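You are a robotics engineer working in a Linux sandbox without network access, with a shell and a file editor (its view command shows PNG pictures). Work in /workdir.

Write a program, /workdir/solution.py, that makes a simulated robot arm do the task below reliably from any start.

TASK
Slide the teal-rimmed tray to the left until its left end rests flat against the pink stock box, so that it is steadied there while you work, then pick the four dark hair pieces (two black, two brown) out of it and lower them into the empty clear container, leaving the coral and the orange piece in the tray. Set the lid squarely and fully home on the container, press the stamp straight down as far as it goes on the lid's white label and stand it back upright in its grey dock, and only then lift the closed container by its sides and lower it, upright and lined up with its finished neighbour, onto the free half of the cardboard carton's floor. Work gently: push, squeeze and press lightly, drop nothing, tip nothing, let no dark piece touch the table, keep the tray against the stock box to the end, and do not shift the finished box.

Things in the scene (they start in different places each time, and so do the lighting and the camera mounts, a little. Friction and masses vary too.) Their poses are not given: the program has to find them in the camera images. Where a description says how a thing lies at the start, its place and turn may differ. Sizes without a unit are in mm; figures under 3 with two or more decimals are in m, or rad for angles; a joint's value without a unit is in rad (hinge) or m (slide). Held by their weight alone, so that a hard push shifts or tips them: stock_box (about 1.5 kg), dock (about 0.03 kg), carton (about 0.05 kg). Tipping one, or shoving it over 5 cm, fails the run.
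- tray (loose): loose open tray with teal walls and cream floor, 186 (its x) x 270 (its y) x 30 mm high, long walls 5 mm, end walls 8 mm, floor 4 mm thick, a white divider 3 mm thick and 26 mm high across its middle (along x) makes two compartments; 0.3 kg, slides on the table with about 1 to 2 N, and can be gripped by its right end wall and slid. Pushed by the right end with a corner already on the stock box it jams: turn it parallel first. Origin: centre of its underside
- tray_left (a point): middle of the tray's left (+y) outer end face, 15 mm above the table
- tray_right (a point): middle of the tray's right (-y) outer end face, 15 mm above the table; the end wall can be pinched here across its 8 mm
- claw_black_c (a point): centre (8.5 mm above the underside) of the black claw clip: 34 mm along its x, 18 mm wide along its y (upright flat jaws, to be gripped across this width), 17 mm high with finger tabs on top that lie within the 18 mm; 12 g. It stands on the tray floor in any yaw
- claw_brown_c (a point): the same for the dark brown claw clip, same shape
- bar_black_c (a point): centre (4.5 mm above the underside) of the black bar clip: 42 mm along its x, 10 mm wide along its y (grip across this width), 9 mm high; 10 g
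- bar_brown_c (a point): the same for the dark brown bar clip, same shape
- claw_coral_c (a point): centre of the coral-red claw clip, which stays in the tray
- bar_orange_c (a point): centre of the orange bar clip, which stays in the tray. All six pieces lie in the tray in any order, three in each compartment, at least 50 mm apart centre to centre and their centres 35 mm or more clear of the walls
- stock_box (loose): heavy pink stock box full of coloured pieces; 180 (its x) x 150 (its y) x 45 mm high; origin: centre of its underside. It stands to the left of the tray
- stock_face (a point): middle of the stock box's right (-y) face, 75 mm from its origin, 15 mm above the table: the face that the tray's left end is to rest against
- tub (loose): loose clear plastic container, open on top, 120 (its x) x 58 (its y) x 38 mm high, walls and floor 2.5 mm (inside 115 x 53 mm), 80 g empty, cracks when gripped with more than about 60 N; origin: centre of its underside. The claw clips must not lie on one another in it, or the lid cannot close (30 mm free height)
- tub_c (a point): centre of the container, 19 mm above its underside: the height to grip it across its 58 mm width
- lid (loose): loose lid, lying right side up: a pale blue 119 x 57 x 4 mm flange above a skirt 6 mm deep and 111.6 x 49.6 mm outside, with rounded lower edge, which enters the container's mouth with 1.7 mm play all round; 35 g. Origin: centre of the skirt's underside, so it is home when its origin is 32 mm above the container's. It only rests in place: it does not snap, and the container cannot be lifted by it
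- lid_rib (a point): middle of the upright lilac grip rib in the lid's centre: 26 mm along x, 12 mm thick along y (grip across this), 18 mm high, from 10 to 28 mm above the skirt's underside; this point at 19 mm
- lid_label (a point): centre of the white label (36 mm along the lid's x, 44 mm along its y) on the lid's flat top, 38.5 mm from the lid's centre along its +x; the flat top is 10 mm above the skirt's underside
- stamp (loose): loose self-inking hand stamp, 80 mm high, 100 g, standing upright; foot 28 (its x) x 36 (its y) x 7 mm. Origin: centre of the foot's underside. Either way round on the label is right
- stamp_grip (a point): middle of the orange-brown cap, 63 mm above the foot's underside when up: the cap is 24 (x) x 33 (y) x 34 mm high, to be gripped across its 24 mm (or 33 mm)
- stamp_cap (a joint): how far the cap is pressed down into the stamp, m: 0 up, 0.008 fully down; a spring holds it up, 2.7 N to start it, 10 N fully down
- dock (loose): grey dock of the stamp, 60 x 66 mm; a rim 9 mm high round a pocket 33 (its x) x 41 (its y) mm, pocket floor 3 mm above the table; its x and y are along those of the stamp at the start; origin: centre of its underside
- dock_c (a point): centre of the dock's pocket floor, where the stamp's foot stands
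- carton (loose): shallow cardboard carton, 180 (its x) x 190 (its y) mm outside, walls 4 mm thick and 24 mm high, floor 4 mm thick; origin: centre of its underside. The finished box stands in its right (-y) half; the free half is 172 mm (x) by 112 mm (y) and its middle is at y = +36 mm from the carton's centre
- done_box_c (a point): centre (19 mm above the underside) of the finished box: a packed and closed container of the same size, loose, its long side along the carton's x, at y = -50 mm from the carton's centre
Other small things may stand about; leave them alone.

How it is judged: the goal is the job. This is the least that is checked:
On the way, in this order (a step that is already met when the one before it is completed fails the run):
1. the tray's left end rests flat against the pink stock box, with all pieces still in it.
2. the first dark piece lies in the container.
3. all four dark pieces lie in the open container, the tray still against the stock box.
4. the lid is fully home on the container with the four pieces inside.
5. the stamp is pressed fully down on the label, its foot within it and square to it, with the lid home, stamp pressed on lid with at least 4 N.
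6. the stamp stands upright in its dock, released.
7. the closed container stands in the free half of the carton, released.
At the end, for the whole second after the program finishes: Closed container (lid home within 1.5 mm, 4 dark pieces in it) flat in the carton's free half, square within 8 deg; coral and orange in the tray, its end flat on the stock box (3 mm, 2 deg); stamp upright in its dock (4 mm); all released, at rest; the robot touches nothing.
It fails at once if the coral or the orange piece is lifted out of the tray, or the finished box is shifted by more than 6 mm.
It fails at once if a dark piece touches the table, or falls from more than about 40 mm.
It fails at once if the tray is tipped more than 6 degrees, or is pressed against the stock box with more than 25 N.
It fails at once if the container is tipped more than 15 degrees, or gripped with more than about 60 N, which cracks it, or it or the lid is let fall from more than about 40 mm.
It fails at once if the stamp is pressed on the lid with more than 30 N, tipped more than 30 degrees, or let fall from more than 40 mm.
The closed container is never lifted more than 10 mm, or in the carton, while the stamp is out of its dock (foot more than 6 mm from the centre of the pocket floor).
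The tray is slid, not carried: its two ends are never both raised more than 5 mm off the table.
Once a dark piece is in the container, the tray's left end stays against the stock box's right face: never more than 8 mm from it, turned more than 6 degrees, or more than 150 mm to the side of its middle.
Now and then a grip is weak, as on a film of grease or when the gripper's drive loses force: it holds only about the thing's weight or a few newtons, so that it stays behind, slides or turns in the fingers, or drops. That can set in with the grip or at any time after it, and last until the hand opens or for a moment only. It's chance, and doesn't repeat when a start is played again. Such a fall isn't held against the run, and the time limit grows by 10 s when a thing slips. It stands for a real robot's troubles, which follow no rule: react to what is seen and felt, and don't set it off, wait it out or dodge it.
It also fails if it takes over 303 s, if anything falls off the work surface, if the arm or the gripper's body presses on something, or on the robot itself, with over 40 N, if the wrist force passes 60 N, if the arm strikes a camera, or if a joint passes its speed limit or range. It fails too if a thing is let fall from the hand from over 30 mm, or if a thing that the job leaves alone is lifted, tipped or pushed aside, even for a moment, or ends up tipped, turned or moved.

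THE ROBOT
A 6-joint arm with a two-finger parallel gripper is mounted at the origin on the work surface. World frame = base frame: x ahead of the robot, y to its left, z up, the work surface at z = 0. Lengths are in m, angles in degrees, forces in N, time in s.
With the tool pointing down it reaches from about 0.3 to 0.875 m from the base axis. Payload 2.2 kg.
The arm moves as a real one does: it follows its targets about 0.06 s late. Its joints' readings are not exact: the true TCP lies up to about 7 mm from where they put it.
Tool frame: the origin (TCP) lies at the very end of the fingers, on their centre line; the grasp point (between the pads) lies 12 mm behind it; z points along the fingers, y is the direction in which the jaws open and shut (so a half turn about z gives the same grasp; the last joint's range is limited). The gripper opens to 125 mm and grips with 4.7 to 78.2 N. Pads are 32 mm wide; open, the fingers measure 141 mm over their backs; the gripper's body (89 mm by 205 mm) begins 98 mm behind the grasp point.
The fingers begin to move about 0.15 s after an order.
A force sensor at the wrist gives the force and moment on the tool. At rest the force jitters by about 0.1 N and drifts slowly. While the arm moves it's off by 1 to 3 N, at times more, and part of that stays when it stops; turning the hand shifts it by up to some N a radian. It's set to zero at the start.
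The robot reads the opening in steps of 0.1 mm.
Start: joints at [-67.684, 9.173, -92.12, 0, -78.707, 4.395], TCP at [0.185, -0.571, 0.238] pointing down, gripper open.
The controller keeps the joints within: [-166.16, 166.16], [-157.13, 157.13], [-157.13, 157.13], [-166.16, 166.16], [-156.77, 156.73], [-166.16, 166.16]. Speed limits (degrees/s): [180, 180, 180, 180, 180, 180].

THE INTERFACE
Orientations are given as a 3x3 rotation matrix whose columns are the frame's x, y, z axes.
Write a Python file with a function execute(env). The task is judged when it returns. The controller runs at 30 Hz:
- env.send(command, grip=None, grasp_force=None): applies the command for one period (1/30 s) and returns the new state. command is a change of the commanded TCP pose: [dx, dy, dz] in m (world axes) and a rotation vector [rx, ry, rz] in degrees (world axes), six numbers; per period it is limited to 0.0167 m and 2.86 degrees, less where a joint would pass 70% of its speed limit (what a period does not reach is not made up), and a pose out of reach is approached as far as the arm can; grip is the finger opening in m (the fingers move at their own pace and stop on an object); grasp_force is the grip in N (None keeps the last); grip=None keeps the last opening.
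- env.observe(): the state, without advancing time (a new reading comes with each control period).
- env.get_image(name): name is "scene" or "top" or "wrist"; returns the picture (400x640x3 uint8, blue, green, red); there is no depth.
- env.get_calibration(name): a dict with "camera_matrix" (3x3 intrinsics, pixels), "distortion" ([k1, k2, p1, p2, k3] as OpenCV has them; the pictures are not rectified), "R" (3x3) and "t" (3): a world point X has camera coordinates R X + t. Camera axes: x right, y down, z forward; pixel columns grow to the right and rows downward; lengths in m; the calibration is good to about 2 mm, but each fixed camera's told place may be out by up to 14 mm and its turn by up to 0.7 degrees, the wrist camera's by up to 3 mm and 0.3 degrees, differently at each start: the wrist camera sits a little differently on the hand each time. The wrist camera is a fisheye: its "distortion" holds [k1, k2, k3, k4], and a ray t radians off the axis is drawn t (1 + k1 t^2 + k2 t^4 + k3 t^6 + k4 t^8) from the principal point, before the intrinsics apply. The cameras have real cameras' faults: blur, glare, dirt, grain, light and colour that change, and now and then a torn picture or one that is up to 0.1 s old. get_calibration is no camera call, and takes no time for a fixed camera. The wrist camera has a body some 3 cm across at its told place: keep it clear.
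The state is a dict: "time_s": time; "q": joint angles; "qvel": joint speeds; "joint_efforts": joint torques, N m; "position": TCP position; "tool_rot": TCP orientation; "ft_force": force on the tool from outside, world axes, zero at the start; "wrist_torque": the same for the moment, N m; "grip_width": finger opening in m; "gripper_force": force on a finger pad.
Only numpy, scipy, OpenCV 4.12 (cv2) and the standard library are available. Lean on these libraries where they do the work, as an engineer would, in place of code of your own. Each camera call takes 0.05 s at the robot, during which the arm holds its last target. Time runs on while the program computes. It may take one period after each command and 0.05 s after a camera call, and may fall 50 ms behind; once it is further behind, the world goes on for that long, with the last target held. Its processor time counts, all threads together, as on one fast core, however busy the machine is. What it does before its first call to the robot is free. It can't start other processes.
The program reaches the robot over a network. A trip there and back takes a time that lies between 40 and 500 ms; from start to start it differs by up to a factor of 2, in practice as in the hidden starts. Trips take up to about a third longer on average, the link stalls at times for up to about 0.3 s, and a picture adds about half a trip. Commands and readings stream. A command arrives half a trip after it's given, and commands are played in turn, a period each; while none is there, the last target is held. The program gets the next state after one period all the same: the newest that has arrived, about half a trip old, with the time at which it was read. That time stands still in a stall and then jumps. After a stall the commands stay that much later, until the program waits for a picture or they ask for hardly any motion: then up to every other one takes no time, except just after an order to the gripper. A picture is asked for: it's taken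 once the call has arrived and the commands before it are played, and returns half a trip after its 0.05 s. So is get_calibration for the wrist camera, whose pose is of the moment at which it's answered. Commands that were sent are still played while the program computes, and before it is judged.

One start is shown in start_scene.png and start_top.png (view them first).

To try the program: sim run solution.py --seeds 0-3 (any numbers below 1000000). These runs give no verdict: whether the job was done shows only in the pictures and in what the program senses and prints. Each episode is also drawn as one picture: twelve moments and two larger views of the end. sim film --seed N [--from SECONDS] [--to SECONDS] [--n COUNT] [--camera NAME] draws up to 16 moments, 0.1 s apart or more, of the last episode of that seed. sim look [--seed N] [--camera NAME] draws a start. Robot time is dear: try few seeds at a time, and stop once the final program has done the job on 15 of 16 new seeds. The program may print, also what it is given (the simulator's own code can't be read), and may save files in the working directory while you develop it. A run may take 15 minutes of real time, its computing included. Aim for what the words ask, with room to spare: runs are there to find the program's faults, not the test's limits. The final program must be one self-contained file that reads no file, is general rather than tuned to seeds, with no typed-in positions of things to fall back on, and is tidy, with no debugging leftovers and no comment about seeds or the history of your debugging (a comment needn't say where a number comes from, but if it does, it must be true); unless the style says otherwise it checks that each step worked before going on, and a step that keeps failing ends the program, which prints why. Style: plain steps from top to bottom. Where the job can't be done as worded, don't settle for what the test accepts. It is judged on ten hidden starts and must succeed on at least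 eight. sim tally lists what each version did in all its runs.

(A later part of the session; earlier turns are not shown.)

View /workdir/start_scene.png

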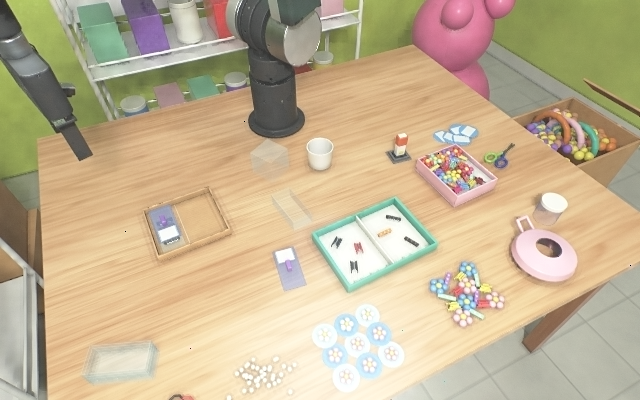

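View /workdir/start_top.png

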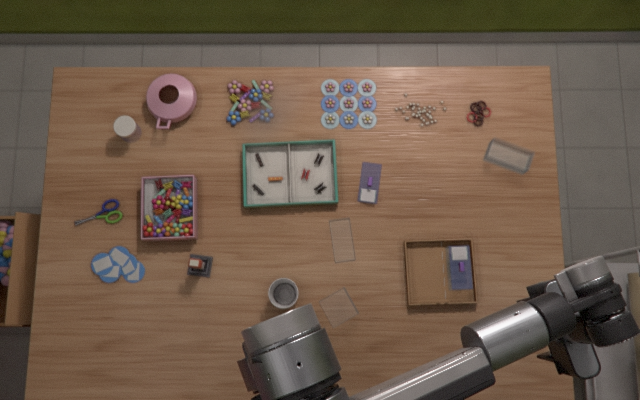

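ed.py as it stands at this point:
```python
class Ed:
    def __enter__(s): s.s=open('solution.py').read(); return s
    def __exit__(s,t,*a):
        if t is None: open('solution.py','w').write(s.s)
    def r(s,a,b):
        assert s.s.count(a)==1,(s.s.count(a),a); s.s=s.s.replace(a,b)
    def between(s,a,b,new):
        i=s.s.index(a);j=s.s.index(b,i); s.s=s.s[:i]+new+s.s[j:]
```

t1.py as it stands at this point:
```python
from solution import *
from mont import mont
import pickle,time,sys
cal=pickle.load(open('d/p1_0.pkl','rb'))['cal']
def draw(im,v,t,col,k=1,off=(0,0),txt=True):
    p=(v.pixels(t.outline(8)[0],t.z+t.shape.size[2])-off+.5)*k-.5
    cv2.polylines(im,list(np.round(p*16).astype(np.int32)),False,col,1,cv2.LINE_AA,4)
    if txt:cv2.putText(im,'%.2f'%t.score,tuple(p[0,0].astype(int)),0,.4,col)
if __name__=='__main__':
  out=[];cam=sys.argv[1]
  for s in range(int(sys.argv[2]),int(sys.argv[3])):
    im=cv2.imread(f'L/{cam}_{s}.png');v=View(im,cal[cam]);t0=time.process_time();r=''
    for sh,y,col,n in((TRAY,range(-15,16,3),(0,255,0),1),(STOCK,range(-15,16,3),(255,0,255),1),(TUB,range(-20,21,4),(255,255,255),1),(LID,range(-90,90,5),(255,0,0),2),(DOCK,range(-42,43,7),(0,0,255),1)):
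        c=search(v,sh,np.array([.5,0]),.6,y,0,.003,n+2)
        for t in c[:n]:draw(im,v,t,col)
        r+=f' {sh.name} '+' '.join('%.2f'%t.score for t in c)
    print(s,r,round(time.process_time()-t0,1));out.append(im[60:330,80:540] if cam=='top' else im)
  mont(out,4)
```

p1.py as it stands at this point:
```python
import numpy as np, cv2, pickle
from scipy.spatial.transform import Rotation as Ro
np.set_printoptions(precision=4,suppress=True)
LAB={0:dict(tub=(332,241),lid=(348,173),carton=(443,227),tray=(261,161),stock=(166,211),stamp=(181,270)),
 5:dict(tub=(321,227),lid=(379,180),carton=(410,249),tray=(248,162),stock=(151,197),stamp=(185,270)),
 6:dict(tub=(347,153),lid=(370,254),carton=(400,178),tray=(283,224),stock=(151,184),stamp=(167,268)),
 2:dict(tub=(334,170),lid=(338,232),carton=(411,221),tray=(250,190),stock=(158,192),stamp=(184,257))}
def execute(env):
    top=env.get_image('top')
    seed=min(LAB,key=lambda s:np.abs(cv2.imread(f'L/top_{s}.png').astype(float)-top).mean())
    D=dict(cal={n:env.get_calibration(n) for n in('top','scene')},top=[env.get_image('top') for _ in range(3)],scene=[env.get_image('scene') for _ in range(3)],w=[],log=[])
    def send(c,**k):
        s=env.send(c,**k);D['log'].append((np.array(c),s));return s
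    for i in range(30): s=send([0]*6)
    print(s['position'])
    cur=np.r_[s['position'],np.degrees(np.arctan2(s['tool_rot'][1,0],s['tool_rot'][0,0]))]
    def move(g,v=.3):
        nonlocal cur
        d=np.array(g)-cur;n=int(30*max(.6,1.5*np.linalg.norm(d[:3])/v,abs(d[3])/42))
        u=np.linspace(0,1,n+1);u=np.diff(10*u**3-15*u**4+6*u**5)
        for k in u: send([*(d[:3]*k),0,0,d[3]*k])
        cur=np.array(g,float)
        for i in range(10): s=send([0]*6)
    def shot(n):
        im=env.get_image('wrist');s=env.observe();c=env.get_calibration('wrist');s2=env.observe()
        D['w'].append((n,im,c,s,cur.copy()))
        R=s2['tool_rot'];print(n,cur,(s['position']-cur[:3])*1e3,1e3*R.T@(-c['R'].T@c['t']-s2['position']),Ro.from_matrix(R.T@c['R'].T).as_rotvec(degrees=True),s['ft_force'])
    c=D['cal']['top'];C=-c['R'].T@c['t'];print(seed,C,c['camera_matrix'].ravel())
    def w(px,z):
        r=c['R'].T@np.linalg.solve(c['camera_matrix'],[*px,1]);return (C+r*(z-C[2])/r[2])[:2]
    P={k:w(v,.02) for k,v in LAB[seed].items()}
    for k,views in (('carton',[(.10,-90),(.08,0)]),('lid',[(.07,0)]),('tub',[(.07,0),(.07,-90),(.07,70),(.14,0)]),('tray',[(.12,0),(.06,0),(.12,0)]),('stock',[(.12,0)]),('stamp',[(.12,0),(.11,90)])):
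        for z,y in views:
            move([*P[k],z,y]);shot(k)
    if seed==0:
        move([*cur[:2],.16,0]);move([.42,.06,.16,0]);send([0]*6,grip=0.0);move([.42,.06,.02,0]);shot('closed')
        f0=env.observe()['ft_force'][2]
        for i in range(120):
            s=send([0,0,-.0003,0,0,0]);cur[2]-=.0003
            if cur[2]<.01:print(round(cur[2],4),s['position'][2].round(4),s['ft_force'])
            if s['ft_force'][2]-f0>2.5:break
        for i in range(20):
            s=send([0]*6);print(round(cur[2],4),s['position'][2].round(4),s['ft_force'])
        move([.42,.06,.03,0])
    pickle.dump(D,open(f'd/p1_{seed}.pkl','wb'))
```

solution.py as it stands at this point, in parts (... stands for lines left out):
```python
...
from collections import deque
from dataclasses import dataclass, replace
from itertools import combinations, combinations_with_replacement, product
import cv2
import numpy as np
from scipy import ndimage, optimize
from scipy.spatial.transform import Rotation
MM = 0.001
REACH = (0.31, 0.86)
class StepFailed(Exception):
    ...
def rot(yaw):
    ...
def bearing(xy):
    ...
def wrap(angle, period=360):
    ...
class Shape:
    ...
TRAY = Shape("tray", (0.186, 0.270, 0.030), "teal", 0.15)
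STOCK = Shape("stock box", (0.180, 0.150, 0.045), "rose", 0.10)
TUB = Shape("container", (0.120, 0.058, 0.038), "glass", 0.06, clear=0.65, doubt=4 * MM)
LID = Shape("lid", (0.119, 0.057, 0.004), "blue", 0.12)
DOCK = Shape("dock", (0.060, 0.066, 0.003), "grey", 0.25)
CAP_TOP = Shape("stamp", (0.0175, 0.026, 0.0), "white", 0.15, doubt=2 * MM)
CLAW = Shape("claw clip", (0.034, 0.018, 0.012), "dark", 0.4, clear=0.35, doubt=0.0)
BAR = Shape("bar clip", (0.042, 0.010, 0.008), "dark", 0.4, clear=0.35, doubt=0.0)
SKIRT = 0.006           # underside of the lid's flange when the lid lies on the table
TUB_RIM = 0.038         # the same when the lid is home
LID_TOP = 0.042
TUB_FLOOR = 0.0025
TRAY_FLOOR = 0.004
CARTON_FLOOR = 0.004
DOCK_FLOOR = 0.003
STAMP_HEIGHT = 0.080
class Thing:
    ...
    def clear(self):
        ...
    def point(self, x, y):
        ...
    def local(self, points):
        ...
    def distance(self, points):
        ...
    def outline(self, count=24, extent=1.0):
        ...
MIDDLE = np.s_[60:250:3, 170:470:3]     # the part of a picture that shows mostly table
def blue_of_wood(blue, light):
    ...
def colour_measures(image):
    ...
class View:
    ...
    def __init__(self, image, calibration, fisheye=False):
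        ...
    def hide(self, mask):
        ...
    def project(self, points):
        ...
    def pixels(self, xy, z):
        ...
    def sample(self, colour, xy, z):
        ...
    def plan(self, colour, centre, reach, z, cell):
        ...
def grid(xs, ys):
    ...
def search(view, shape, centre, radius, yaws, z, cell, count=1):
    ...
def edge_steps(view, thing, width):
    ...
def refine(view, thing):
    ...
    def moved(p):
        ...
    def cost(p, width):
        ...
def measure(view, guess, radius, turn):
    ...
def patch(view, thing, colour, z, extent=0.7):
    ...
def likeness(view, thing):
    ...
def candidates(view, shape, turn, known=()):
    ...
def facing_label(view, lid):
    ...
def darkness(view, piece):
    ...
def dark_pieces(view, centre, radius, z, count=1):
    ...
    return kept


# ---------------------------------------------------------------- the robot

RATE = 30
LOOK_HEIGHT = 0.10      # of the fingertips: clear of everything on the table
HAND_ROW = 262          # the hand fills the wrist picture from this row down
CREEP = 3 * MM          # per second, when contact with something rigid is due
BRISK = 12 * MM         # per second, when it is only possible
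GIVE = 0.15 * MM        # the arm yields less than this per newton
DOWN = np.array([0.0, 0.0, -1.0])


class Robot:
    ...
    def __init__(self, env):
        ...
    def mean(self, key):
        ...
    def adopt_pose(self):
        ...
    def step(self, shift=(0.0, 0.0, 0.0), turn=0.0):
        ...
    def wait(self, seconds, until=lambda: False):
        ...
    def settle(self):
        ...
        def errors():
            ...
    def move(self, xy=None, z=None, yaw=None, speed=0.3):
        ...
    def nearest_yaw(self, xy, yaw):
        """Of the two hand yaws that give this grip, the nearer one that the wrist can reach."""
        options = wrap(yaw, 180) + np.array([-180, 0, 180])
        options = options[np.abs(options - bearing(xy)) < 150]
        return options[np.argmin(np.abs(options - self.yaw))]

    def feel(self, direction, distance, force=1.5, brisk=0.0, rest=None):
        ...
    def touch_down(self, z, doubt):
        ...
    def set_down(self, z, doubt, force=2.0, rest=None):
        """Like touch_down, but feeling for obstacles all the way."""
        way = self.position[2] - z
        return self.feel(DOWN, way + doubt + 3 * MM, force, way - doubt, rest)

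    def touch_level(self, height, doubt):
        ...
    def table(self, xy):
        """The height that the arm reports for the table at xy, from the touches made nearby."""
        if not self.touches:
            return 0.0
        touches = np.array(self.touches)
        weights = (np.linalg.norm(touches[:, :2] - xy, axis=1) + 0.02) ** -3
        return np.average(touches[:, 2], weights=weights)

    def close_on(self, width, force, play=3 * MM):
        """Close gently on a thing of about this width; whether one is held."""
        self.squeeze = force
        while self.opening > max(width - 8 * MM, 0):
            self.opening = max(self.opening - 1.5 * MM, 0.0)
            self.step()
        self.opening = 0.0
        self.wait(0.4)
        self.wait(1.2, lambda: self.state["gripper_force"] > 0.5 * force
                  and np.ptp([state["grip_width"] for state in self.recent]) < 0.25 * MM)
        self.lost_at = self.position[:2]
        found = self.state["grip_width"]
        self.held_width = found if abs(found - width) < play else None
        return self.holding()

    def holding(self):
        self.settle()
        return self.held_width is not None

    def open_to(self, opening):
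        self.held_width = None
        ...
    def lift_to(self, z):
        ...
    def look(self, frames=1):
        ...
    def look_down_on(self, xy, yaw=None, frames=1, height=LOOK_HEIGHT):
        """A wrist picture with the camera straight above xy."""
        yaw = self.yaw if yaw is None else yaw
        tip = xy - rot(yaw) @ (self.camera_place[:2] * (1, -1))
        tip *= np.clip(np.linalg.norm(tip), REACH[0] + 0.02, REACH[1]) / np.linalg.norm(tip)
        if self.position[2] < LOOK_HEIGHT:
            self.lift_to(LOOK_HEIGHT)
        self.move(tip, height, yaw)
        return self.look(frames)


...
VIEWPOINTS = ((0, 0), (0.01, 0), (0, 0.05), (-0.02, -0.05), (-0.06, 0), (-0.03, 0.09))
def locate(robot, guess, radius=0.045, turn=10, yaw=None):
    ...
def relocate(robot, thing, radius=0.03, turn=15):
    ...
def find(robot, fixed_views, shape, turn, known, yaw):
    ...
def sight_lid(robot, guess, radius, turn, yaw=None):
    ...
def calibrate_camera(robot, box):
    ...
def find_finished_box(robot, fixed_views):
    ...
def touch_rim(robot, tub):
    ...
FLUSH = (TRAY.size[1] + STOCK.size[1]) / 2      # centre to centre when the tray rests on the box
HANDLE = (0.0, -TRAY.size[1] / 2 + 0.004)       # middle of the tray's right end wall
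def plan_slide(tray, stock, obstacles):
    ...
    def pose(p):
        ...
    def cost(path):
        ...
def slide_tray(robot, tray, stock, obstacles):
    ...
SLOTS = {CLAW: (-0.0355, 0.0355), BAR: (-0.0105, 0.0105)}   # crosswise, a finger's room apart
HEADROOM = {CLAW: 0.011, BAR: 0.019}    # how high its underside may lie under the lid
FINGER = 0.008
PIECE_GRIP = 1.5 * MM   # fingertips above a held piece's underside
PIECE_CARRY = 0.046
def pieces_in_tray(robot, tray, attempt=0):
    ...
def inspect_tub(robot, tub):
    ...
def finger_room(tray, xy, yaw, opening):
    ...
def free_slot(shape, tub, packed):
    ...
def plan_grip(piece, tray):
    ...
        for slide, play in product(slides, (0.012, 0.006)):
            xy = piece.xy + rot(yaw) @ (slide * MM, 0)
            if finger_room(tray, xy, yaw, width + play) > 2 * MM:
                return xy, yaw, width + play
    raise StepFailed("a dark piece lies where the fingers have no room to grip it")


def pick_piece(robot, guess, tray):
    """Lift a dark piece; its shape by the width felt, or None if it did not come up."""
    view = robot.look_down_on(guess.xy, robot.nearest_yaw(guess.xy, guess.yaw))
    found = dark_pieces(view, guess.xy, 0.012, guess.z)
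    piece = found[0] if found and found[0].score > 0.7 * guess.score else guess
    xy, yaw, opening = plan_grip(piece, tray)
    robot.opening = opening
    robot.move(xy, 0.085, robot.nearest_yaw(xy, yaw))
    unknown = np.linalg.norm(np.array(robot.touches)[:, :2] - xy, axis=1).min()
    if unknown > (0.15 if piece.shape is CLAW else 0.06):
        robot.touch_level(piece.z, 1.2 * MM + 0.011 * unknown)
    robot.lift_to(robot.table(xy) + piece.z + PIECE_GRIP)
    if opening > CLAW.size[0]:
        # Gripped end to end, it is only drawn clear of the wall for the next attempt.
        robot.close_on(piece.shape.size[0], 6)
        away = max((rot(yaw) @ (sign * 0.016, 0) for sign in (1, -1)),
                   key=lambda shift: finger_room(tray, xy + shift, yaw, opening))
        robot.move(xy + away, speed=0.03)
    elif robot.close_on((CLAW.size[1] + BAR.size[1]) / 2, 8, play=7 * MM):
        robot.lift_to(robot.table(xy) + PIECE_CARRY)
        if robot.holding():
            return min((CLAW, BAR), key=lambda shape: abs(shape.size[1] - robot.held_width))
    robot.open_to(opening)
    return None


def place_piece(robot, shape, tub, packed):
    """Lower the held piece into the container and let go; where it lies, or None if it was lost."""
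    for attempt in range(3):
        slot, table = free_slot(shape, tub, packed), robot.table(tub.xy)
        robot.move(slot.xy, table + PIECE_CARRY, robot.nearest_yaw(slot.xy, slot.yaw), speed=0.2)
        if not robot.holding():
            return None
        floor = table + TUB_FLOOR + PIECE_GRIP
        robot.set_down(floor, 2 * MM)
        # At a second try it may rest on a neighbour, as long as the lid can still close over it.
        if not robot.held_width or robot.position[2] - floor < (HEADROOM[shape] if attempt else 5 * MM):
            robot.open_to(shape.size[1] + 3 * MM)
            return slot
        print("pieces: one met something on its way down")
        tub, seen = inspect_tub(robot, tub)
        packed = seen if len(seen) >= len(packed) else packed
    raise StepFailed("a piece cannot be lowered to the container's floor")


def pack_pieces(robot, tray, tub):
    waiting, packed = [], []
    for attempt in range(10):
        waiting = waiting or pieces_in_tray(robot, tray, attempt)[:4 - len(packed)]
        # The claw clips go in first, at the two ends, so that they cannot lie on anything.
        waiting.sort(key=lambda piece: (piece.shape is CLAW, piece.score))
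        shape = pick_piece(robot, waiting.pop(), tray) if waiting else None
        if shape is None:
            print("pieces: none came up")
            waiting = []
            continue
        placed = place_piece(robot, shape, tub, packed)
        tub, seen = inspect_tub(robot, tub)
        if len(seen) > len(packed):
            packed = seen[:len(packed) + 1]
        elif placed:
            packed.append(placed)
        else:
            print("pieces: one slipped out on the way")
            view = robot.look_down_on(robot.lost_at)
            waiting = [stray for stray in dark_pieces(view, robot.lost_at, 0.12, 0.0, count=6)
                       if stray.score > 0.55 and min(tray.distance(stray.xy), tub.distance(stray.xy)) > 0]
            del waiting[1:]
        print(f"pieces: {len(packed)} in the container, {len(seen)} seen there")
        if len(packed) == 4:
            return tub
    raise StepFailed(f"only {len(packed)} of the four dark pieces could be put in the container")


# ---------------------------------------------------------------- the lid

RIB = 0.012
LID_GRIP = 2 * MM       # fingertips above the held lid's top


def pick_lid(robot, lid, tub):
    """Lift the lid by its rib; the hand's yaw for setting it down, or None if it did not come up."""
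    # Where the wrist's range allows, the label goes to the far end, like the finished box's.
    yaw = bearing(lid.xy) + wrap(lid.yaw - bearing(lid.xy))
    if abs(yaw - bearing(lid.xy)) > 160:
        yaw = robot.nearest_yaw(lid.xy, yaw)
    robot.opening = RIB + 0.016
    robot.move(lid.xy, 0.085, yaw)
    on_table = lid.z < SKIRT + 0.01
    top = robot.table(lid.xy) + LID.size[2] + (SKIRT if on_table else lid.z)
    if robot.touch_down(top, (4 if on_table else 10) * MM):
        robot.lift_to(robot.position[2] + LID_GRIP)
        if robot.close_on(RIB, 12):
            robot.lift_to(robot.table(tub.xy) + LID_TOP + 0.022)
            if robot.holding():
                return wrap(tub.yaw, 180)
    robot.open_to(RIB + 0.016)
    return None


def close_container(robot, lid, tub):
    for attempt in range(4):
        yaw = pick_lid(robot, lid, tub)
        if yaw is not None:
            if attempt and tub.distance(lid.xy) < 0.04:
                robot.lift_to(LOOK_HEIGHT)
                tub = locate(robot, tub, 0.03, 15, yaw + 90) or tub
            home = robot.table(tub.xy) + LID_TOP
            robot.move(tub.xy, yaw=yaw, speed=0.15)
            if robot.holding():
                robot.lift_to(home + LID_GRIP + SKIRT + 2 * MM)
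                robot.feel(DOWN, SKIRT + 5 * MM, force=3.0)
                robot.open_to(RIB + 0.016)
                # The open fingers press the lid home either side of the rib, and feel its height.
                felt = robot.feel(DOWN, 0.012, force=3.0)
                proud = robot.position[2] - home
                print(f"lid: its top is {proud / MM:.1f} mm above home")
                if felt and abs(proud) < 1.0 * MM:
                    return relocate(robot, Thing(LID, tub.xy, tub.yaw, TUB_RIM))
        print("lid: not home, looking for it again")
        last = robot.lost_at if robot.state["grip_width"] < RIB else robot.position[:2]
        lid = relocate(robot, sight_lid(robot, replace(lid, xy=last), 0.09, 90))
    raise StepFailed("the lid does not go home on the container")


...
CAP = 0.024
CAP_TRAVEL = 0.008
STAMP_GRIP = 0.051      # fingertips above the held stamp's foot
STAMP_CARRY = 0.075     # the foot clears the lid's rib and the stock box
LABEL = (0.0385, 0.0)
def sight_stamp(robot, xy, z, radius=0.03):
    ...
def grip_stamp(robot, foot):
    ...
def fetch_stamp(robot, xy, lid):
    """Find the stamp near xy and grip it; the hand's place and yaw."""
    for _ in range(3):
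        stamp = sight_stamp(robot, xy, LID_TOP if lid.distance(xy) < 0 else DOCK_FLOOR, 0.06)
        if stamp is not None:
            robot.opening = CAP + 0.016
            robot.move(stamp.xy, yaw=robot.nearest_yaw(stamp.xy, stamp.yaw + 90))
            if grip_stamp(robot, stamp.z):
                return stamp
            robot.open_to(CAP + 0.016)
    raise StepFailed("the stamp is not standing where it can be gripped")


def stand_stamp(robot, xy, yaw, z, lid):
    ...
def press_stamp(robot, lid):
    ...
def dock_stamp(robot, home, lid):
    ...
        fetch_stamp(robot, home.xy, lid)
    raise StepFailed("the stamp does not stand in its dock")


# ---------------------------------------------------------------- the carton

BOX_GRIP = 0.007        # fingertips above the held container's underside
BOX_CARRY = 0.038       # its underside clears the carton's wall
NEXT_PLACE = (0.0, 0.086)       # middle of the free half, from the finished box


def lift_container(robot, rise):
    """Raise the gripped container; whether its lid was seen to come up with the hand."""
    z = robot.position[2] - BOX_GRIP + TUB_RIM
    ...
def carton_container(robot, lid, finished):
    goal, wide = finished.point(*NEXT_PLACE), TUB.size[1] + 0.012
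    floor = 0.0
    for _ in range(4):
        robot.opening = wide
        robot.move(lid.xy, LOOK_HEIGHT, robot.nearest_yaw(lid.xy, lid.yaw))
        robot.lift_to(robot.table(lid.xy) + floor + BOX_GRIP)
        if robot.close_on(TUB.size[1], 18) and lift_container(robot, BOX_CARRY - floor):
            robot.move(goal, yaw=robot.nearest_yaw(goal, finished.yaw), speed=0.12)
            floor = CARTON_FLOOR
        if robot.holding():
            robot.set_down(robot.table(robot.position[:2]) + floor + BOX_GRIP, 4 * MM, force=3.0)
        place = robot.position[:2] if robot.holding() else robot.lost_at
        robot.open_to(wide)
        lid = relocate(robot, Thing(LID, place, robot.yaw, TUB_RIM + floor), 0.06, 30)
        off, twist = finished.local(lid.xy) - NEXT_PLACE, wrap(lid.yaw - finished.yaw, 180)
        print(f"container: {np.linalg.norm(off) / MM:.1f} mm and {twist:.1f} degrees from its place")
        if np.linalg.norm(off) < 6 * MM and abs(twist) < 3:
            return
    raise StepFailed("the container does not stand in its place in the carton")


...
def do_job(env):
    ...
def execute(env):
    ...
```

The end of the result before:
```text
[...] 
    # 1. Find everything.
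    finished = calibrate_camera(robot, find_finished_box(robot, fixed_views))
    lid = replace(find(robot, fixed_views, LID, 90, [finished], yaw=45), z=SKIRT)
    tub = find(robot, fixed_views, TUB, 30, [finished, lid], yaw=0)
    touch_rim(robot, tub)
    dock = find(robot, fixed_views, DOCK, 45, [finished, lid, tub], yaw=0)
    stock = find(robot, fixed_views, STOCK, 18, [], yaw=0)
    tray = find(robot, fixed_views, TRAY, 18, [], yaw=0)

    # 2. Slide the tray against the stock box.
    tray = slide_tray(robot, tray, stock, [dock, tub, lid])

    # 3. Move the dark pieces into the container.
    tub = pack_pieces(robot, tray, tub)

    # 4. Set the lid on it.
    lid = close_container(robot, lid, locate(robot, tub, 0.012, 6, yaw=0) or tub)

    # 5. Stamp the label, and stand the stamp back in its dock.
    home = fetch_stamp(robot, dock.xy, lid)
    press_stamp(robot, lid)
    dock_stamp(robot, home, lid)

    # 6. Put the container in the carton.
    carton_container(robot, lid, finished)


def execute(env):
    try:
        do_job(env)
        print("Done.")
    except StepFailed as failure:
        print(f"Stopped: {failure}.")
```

```bash
cd /workdir; python3 - <<'E'
from ed import *
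with Ed() as e:
    e.between("    def close_on","    def holding",'''    def close_on(self, width, force, play=3 * MM):
        """Close gently on a thing of about this width; whether one is firmly held."""
        self.squeeze = force
        shut = max(width - play - 6 * MM, 0.0)
        while self.opening > shut:
            self.opening = max(self.opening - 1.5 * MM, shut)
            self.step()
        self.wait(0.2)
        firm = self.wait(1.2, lambda: self.state["gripper_force"] > 0.5 * force
                         and np.ptp([state["grip_width"] for state in self.recent]) < 0.25 * MM)
        self.lost_at = self.position[:2]
        found = self.state["grip_width"]
        self.held_width = found if firm and abs(found - width) < play else None
        return self.holding()

''')
    e.r("way + doubt + 3 * MM, force","way + 0.014, force")
    e.r("        yaw = self.yaw if yaw is None else yaw\n","        yaw = np.clip(self.yaw if yaw is None else yaw, bearing(xy) - WRIST, bearing(xy) + WRIST)\n")
    e.r("bearing(xy)) < 150]","bearing(xy)) < WRIST]")
    e.r("HAND_ROW = ","WRIST = 150             # how far the hand may turn from the arm's own bearing\nHAND_ROW = ")
    e.r("if abs(yaw - bearing(lid.xy)) > 160:","if abs(yaw - bearing(lid.xy)) > WRIST + 10:")
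    e.s=e.s.replace(", 0.085, ",", LOOK_HEIGHT, ")
    e.r("LID_TOP + 0.022)","LID_CARRY)")
    e.r("LID_GRIP = ","LID_CARRY = 0.070\nLID_GRIP = ")
    e.r('''                robot.lift_to(home + LID_GRIP + SKIRT + 2 * MM)
                robot.feel(DOWN, SKIRT + 5 * MM, force=3.0)
''','''                robot.set_down(home + LID_GRIP, SKIRT + 1 * MM, force=3.0)
''')
    e.r("BOX_CARRY = 0.038       # its underside clears the carton's wall","BOX_CARRY = 0.060       # its underside clears the carton's wall even if it slides in the grip")
    e.between("def pick_piece","def place_piece",'''def pick_piece(robot, guess, tray, disturbed):
    """Lift a dark piece; its shape by the width felt, or None if it did not come up.

    Once the pieces are disturbed they may lie close together, and the fingers feel their way down.
    """
    view = robot.look_down_on(guess.xy, robot.nearest_yaw(guess.xy, guess.yaw))
    found = dark_pieces(view, guess.xy, 0.012, guess.z)
    if not found:
        found = dark_pieces(robot.look_down_on(guess.point(0, 0.05)), guess.xy, 0.012, guess.z)
    if not found:
        return None
    piece = found[0] if found[0].score > 0.7 * guess.score else guess
    xy, yaw, opening = plan_grip(piece, tray)
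    robot.opening = opening
    robot.move(xy, yaw=robot.nearest_yaw(xy, yaw))
    if disturbed:
        robot.lift_to(robot.table(xy) + PIECE_CARRY)
        if robot.feel(DOWN, PIECE_CARRY - 0.011, force=2.0, brisk=PIECE_CARRY - 0.012):
            return None
    unknown = np.linalg.norm(np.array(robot.touches)[:, :2] - xy, axis=1).min()
    if unknown > (0.15 if piece.shape is CLAW else 0.06):
        robot.touch_level(piece.z, 1.2 * MM + 0.011 * unknown)
    robot.lift_to(robot.table(xy) + piece.z + PIECE_GRIP)
    if opening > CLAW.size[0]:
        # Gripped end to end, it is only drawn clear of the wall for the next attempt.
        robot.close_on(piece.shape.size[0], 6)
        away = max((rot(yaw) @ (sign * 0.016, 0) for sign in (1, -1)),
                   key=lambda shift: finger_room(tray, xy + shift, yaw, opening))
        robot.move(xy + away, speed=0.03)
    elif robot.close_on((CLAW.size[1] + BAR.size[1]) / 2, 8, play=5.5 * MM):
        robot.lift_to(robot.table(xy) + PIECE_CARRY)
        if robot.holding():
            return min((CLAW, BAR), key=lambda shape: abs(shape.size[1] - robot.held_width))
    robot.open_to(opening)
    return None


''')
    e.r("waiting.pop(), tray) if","waiting.pop(), tray, attempt > len(packed)) if")
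    e.r("grip it; the hand's place and yaw.","grip it; the stamp as it stood.")
E
cat > t9.py <<'E'
from t1 import *
G=[]
for s in range(40):
    v=View(cv2.imread(f'L/top_{s}.png'),cal['top']);f=lambda sh,y,K=():candidates(v,sh,y,K)
    tr=refine(v,f(TRAY,18)[0]);st=refine(v,f(STOCK,18)[0]);L=sorted(f(LID,90)[:2],key=lambda t:t.xy[1]);tub=f(TUB,30,L)[0];dk=f(DOCK,45,L+[tub])[0]
    dn=measure(v,replace(L[0],z=.038),.02,5);ca=Thing(Shape('c',(.18,.19,.024),'',1),dn.point(0,.05),dn.yaw)
    h=np.array([tr.point(x,-.135) for x in(-.016,0,.016)]);g=np.array([tub.point(x,-.029) for x in(-.016,0,.016)])
    t0=time.process_time();P=plan_slide(tr,st,[dk,tub,L[1]]);dt=time.process_time()-t0
    Q=[np.r_[p.xy,p.yaw] for p in [tr]+P];rim=np.array([replace(tr,xy=q[:2],yaw=q[2]).outline()[0] for a,b in zip(Q,Q[1:]) for q in np.linspace(a,b,20)])
    print(s,'handle %.0f carton %.0f path: n %d side %.0f clear dock %.0f tub %.0f lid %.0f stock %.0f xmax %.0f(%.0f) t %.2f'%(1e3*min(tub.distance(h).min(),L[1].distance(h).min()),1e3*ca.distance(g).min(),len(P),1e3*st.local(P[-1].xy)[0],*[1e3*o.distance(rim).min() for o in(dk,tub,L[1],st)],rim[...,0].max()*1e3,rim[0,...,0].max()*1e3,dt),dk.xy.round(2),tub.xy.round(2))
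D=pickle.load(open('d/r06779.pkl','rb'));V=[View(r['im'],r['cal']) for r in D['views'][:2]]
print(optimize.least_squares(lambda p:np.r_[V[0].project(p)-(281,292),V[1].project(p)-(312,149)],[.3,0,.05]).x)
E
python3 t9.py
```

```text
0 handle 54 carton 185 path: n 1 side -0 clear dock 27 tub 48 lid 38 stock 5 xmax 741(741) t 0.15 [0.34 0.3 ] [ 0.41 -0.12]
1 handle 87 carton 77 path: n 2 side -0 clear dock 19 tub 115 lid 88 stock 5 xmax 711(587) t 0.14 [0.44 0.24] [ 0.44 -0.25]
2 handle 74 carton 75 path: n 1 side 0 clear dock 49 tub 68 lid 73 stock 5 xmax 678(678) t 0.14 [0.38 0.3 ] [ 0.62 -0.13]
3 handle 65 carton 43 path: n 1 side 15 clear dock 22 tub 100 lid 64 stock 5 xmax 755(755) t 0.14 [0.46 0.24] [ 0.43 -0.27]
4 handle 104 carton 125 path: n 1 side 0 clear dock 29 tub 200 lid 33 stock 5 xmax 734(734) t 0.15 [0.37 0.27] [ 0.6  -0.26]
5 handle 91 carton 110 path: n 1 side -0 clear dock 76 tub 65 lid 210 stock 5 xmax 751(751) t 0.14 [0.34 0.29] [ 0.45 -0.09]
6 handle 65 carton 32 path: n 1 side -0 clear dock 75 tub 40 lid 38 stock 5 xmax 671(567) t 0.13 [0.35 0.34] [ 0.67 -0.17]
7 handle 49 carton 206 path: n 1 side -0 clear dock 75 tub 42 lid 45 stock 5 xmax 696(675) t 0.15 [0.41 0.31] [ 0.65 -0.22]
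8 handle 62 carton 84 path: n 1 side 0 clear dock 63 tub 81 lid 60 stock 5 xmax 681(681) t 0.14 [0.38 0.3 ] [ 0.44 -0.13]
9 handle 69 carton 143 path: n 1 side -0 clear dock 106 tub 53 lid 140 stock 5 xmax 752(752) t 0.15 [0.36 0.35] [ 0.59 -0.14]
10 handle 62 carton 67 path: n 1 side 0 clear dock 67 tub 60 lid 81 stock 5 xmax 697(682) t 0.15 [0.4  0.28] [ 0.65 -0.13]
11 handle 69 carton 71 path: n 1 side 0 clear dock 43 tub 68 lid 104 stock 5 xmax 645(645) t 0.13 [0.36 0.28] [ 0.43 -0.16]
12 handle 100 carton 126 path: n 1 side -0 clear dock 105 tub 102 lid 19 stock 5 xmax 754(754) t 0.15 [0.32 0.32] [ 0.58 -0.14]
13 handle 42 carton 47 path: n 1 side -0 clear dock 31 tub 80 lid 41 stock 5 xmax 679(679) t 0.15 [0.33 0.27] [ 0.44 -0.23]
14 handle 76 carton 78 path: n 2 side 0 clear dock 55 tub 102 lid 27 stock 5 xmax 717(597) t 0.14 [0.43 0.26] [ 0.57 -0.26]
15 handle 51 carton 117 path: n 1 side -0 clear dock 65 tub 40 lid 54 stock 5 xmax 707(661) t 0.15 [0.42 0.31] [ 0.53 -0.21]
16 handle 51 carton 36 path: n 1 side -0 clear dock 29 tub 42 lid 94 stock 5 xmax 659(659) t 0.15 [0.34 0.28] [ 0.58 -0.17]
17 handle 69 carton 88 path: n 1 side -0 clear dock 50 tub 78 lid 70 stock 5 xmax 677(649) t 0.15 [0.38 0.24] [ 0.64 -0.17]
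18 handle 83 carton 83 path: n 1 side 0 clear dock 54 tub 79 lid 77 stock 5 xmax 701(701) t 0.15 [0.4  0.27] [ 0.47 -0.15]
19 handle 94 carton 83 path: n 1 side -0 clear dock 44 tub 98 lid 91 stock 5 xmax 638(638) t 0.15 [0.36 0.29] [ 0.61 -0.15]
20 handle 61 carton 124 path: n 1 side 0 clear dock 44 tub 58 lid 51 stock 5 xmax 665(588) t 0.13 [0.33 0.31] [ 0.67 -0.11]
21 handle 105 carton 56 path: n 1 side 0 clear dock 44 tub 102 lid 104 stock 5 xmax 653(653) t 0.15 [0.36 0.3 ] [ 0.43 -0.14]
22 handle 106 carton 67 path: n 1 side 0 clear dock 53 tub 104 lid 117 stock 5 xmax 658(658) t 0.15 [0.38 0.29] [ 0.45 -0.17]
23 handle 69 carton 119 path: n 1 side -0 clear dock 28 tub 40 lid 54 stock 5 xmax 672(625) t 0.15 [0.41 0.27] [ 0.66 -0.17]
24 handle 151 carton 65 path: n 1 side 0 clear dock 46 tub 161 lid 118 stock 5 xmax 702(627) t 0.16 [0.35 0.32] [ 0.59 -0.24]
25 handle 45 carton 136 path: n 1 side 0 clear dock 62 tub 36 lid 52 stock 5 xmax 701(701) t 0.15 [0.37 0.26] [ 0.62 -0.18]
26 handle 76 carton 50 path: n 1 side 0 clear dock 98 tub 145 lid 41 stock 5 xmax 669(620) t 0.14 [0.3  0.32] [ 0.48 -0.26]
27 handle 31 carton 117 path: n 1 side -0 clear dock 64 tub 28 lid 42 stock 5 xmax 714(684) t 0.14 [0.41 0.31] [ 0.5  -0.18]
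28 handle 72 carton 102 path: n 1 side 0 clear dock 26 tub 69 lid 32 stock 5 xmax 711(711) t 0.12 [0.42 0.28] [ 0.66 -0.21]
29 handle 148 carton 122 path: n 1 side 0 clear dock 65 tub 149 lid 110 stock 5 xmax 680(667) t 0.13 [0.39 0.19] [ 0.61 -0.29]
30 handle 79 carton 215 path: n 1 side 0 clear dock 90 tub 59 lid 154 stock 5 xmax 657(615) t 0.13 [0.32 0.34] [ 0.62 -0.09]
31 handle 70 carton 163 path: n 1 side -0 clear dock 46 tub 63 lid 25 stock 5 xmax 716(716) t 0.15 [0.36 0.33] [ 0.45 -0.15]
32 handle 48 carton 85 path: n 1 side 0 clear dock 100 tub 44 lid 123 stock 5 xmax 648(608) t 0.10 [0.82 0.11] [ 0.54 -0.19]
33 handle 118 carton 152 path: n 1 side -0 clear dock 91 tub 113 lid 91 stock 5 xmax 759(759) t 0.09 [0.38 0.3 ] [ 0.68 -0.27]
34 handle 72 carton 74 path: n 1 side -0 clear dock 52 tub 93 lid 66 stock 5 xmax 661(661) t 0.09 [0.37 0.25] [ 0.43 -0.15]
35 handle 54 carton 219 path: n 1 side 0 clear dock 87 tub 52 lid 129 stock 5 xmax 648(648) t 0.09 [0.28 0.33] [ 0.63 -0.08]
36 handle 75 carton 92 path: n 1 side -0 clear dock 41 tub 68 lid 99 stock 5 xmax 674(674) t 0.09 [0.39 0.3 ] [ 0.46 -0.12]
37 handle 104 carton 387 path: n 1 side 0 clear dock 105 tub -5 lid 27 stock 5 xmax 717(717) t 0.09 [0.32 0.31] [0.59 0.16]
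38 handle 65 carton 167 path: n 1 side -0 clear dock 35 tub 106 lid 48 stock 5 xmax 646(646) t 0.09 [0.35 0.28] [ 0.66 -0.14]
39 handle 76 carton 85 path: n 1 side 0 clear dock 57 tub 75 lid 98 stock 5 xmax 666(666) t 0.09 [0.38 0.31] [ 0.64 -0.14]
[0.2523824  0.05419105 0.0463661 ]
```

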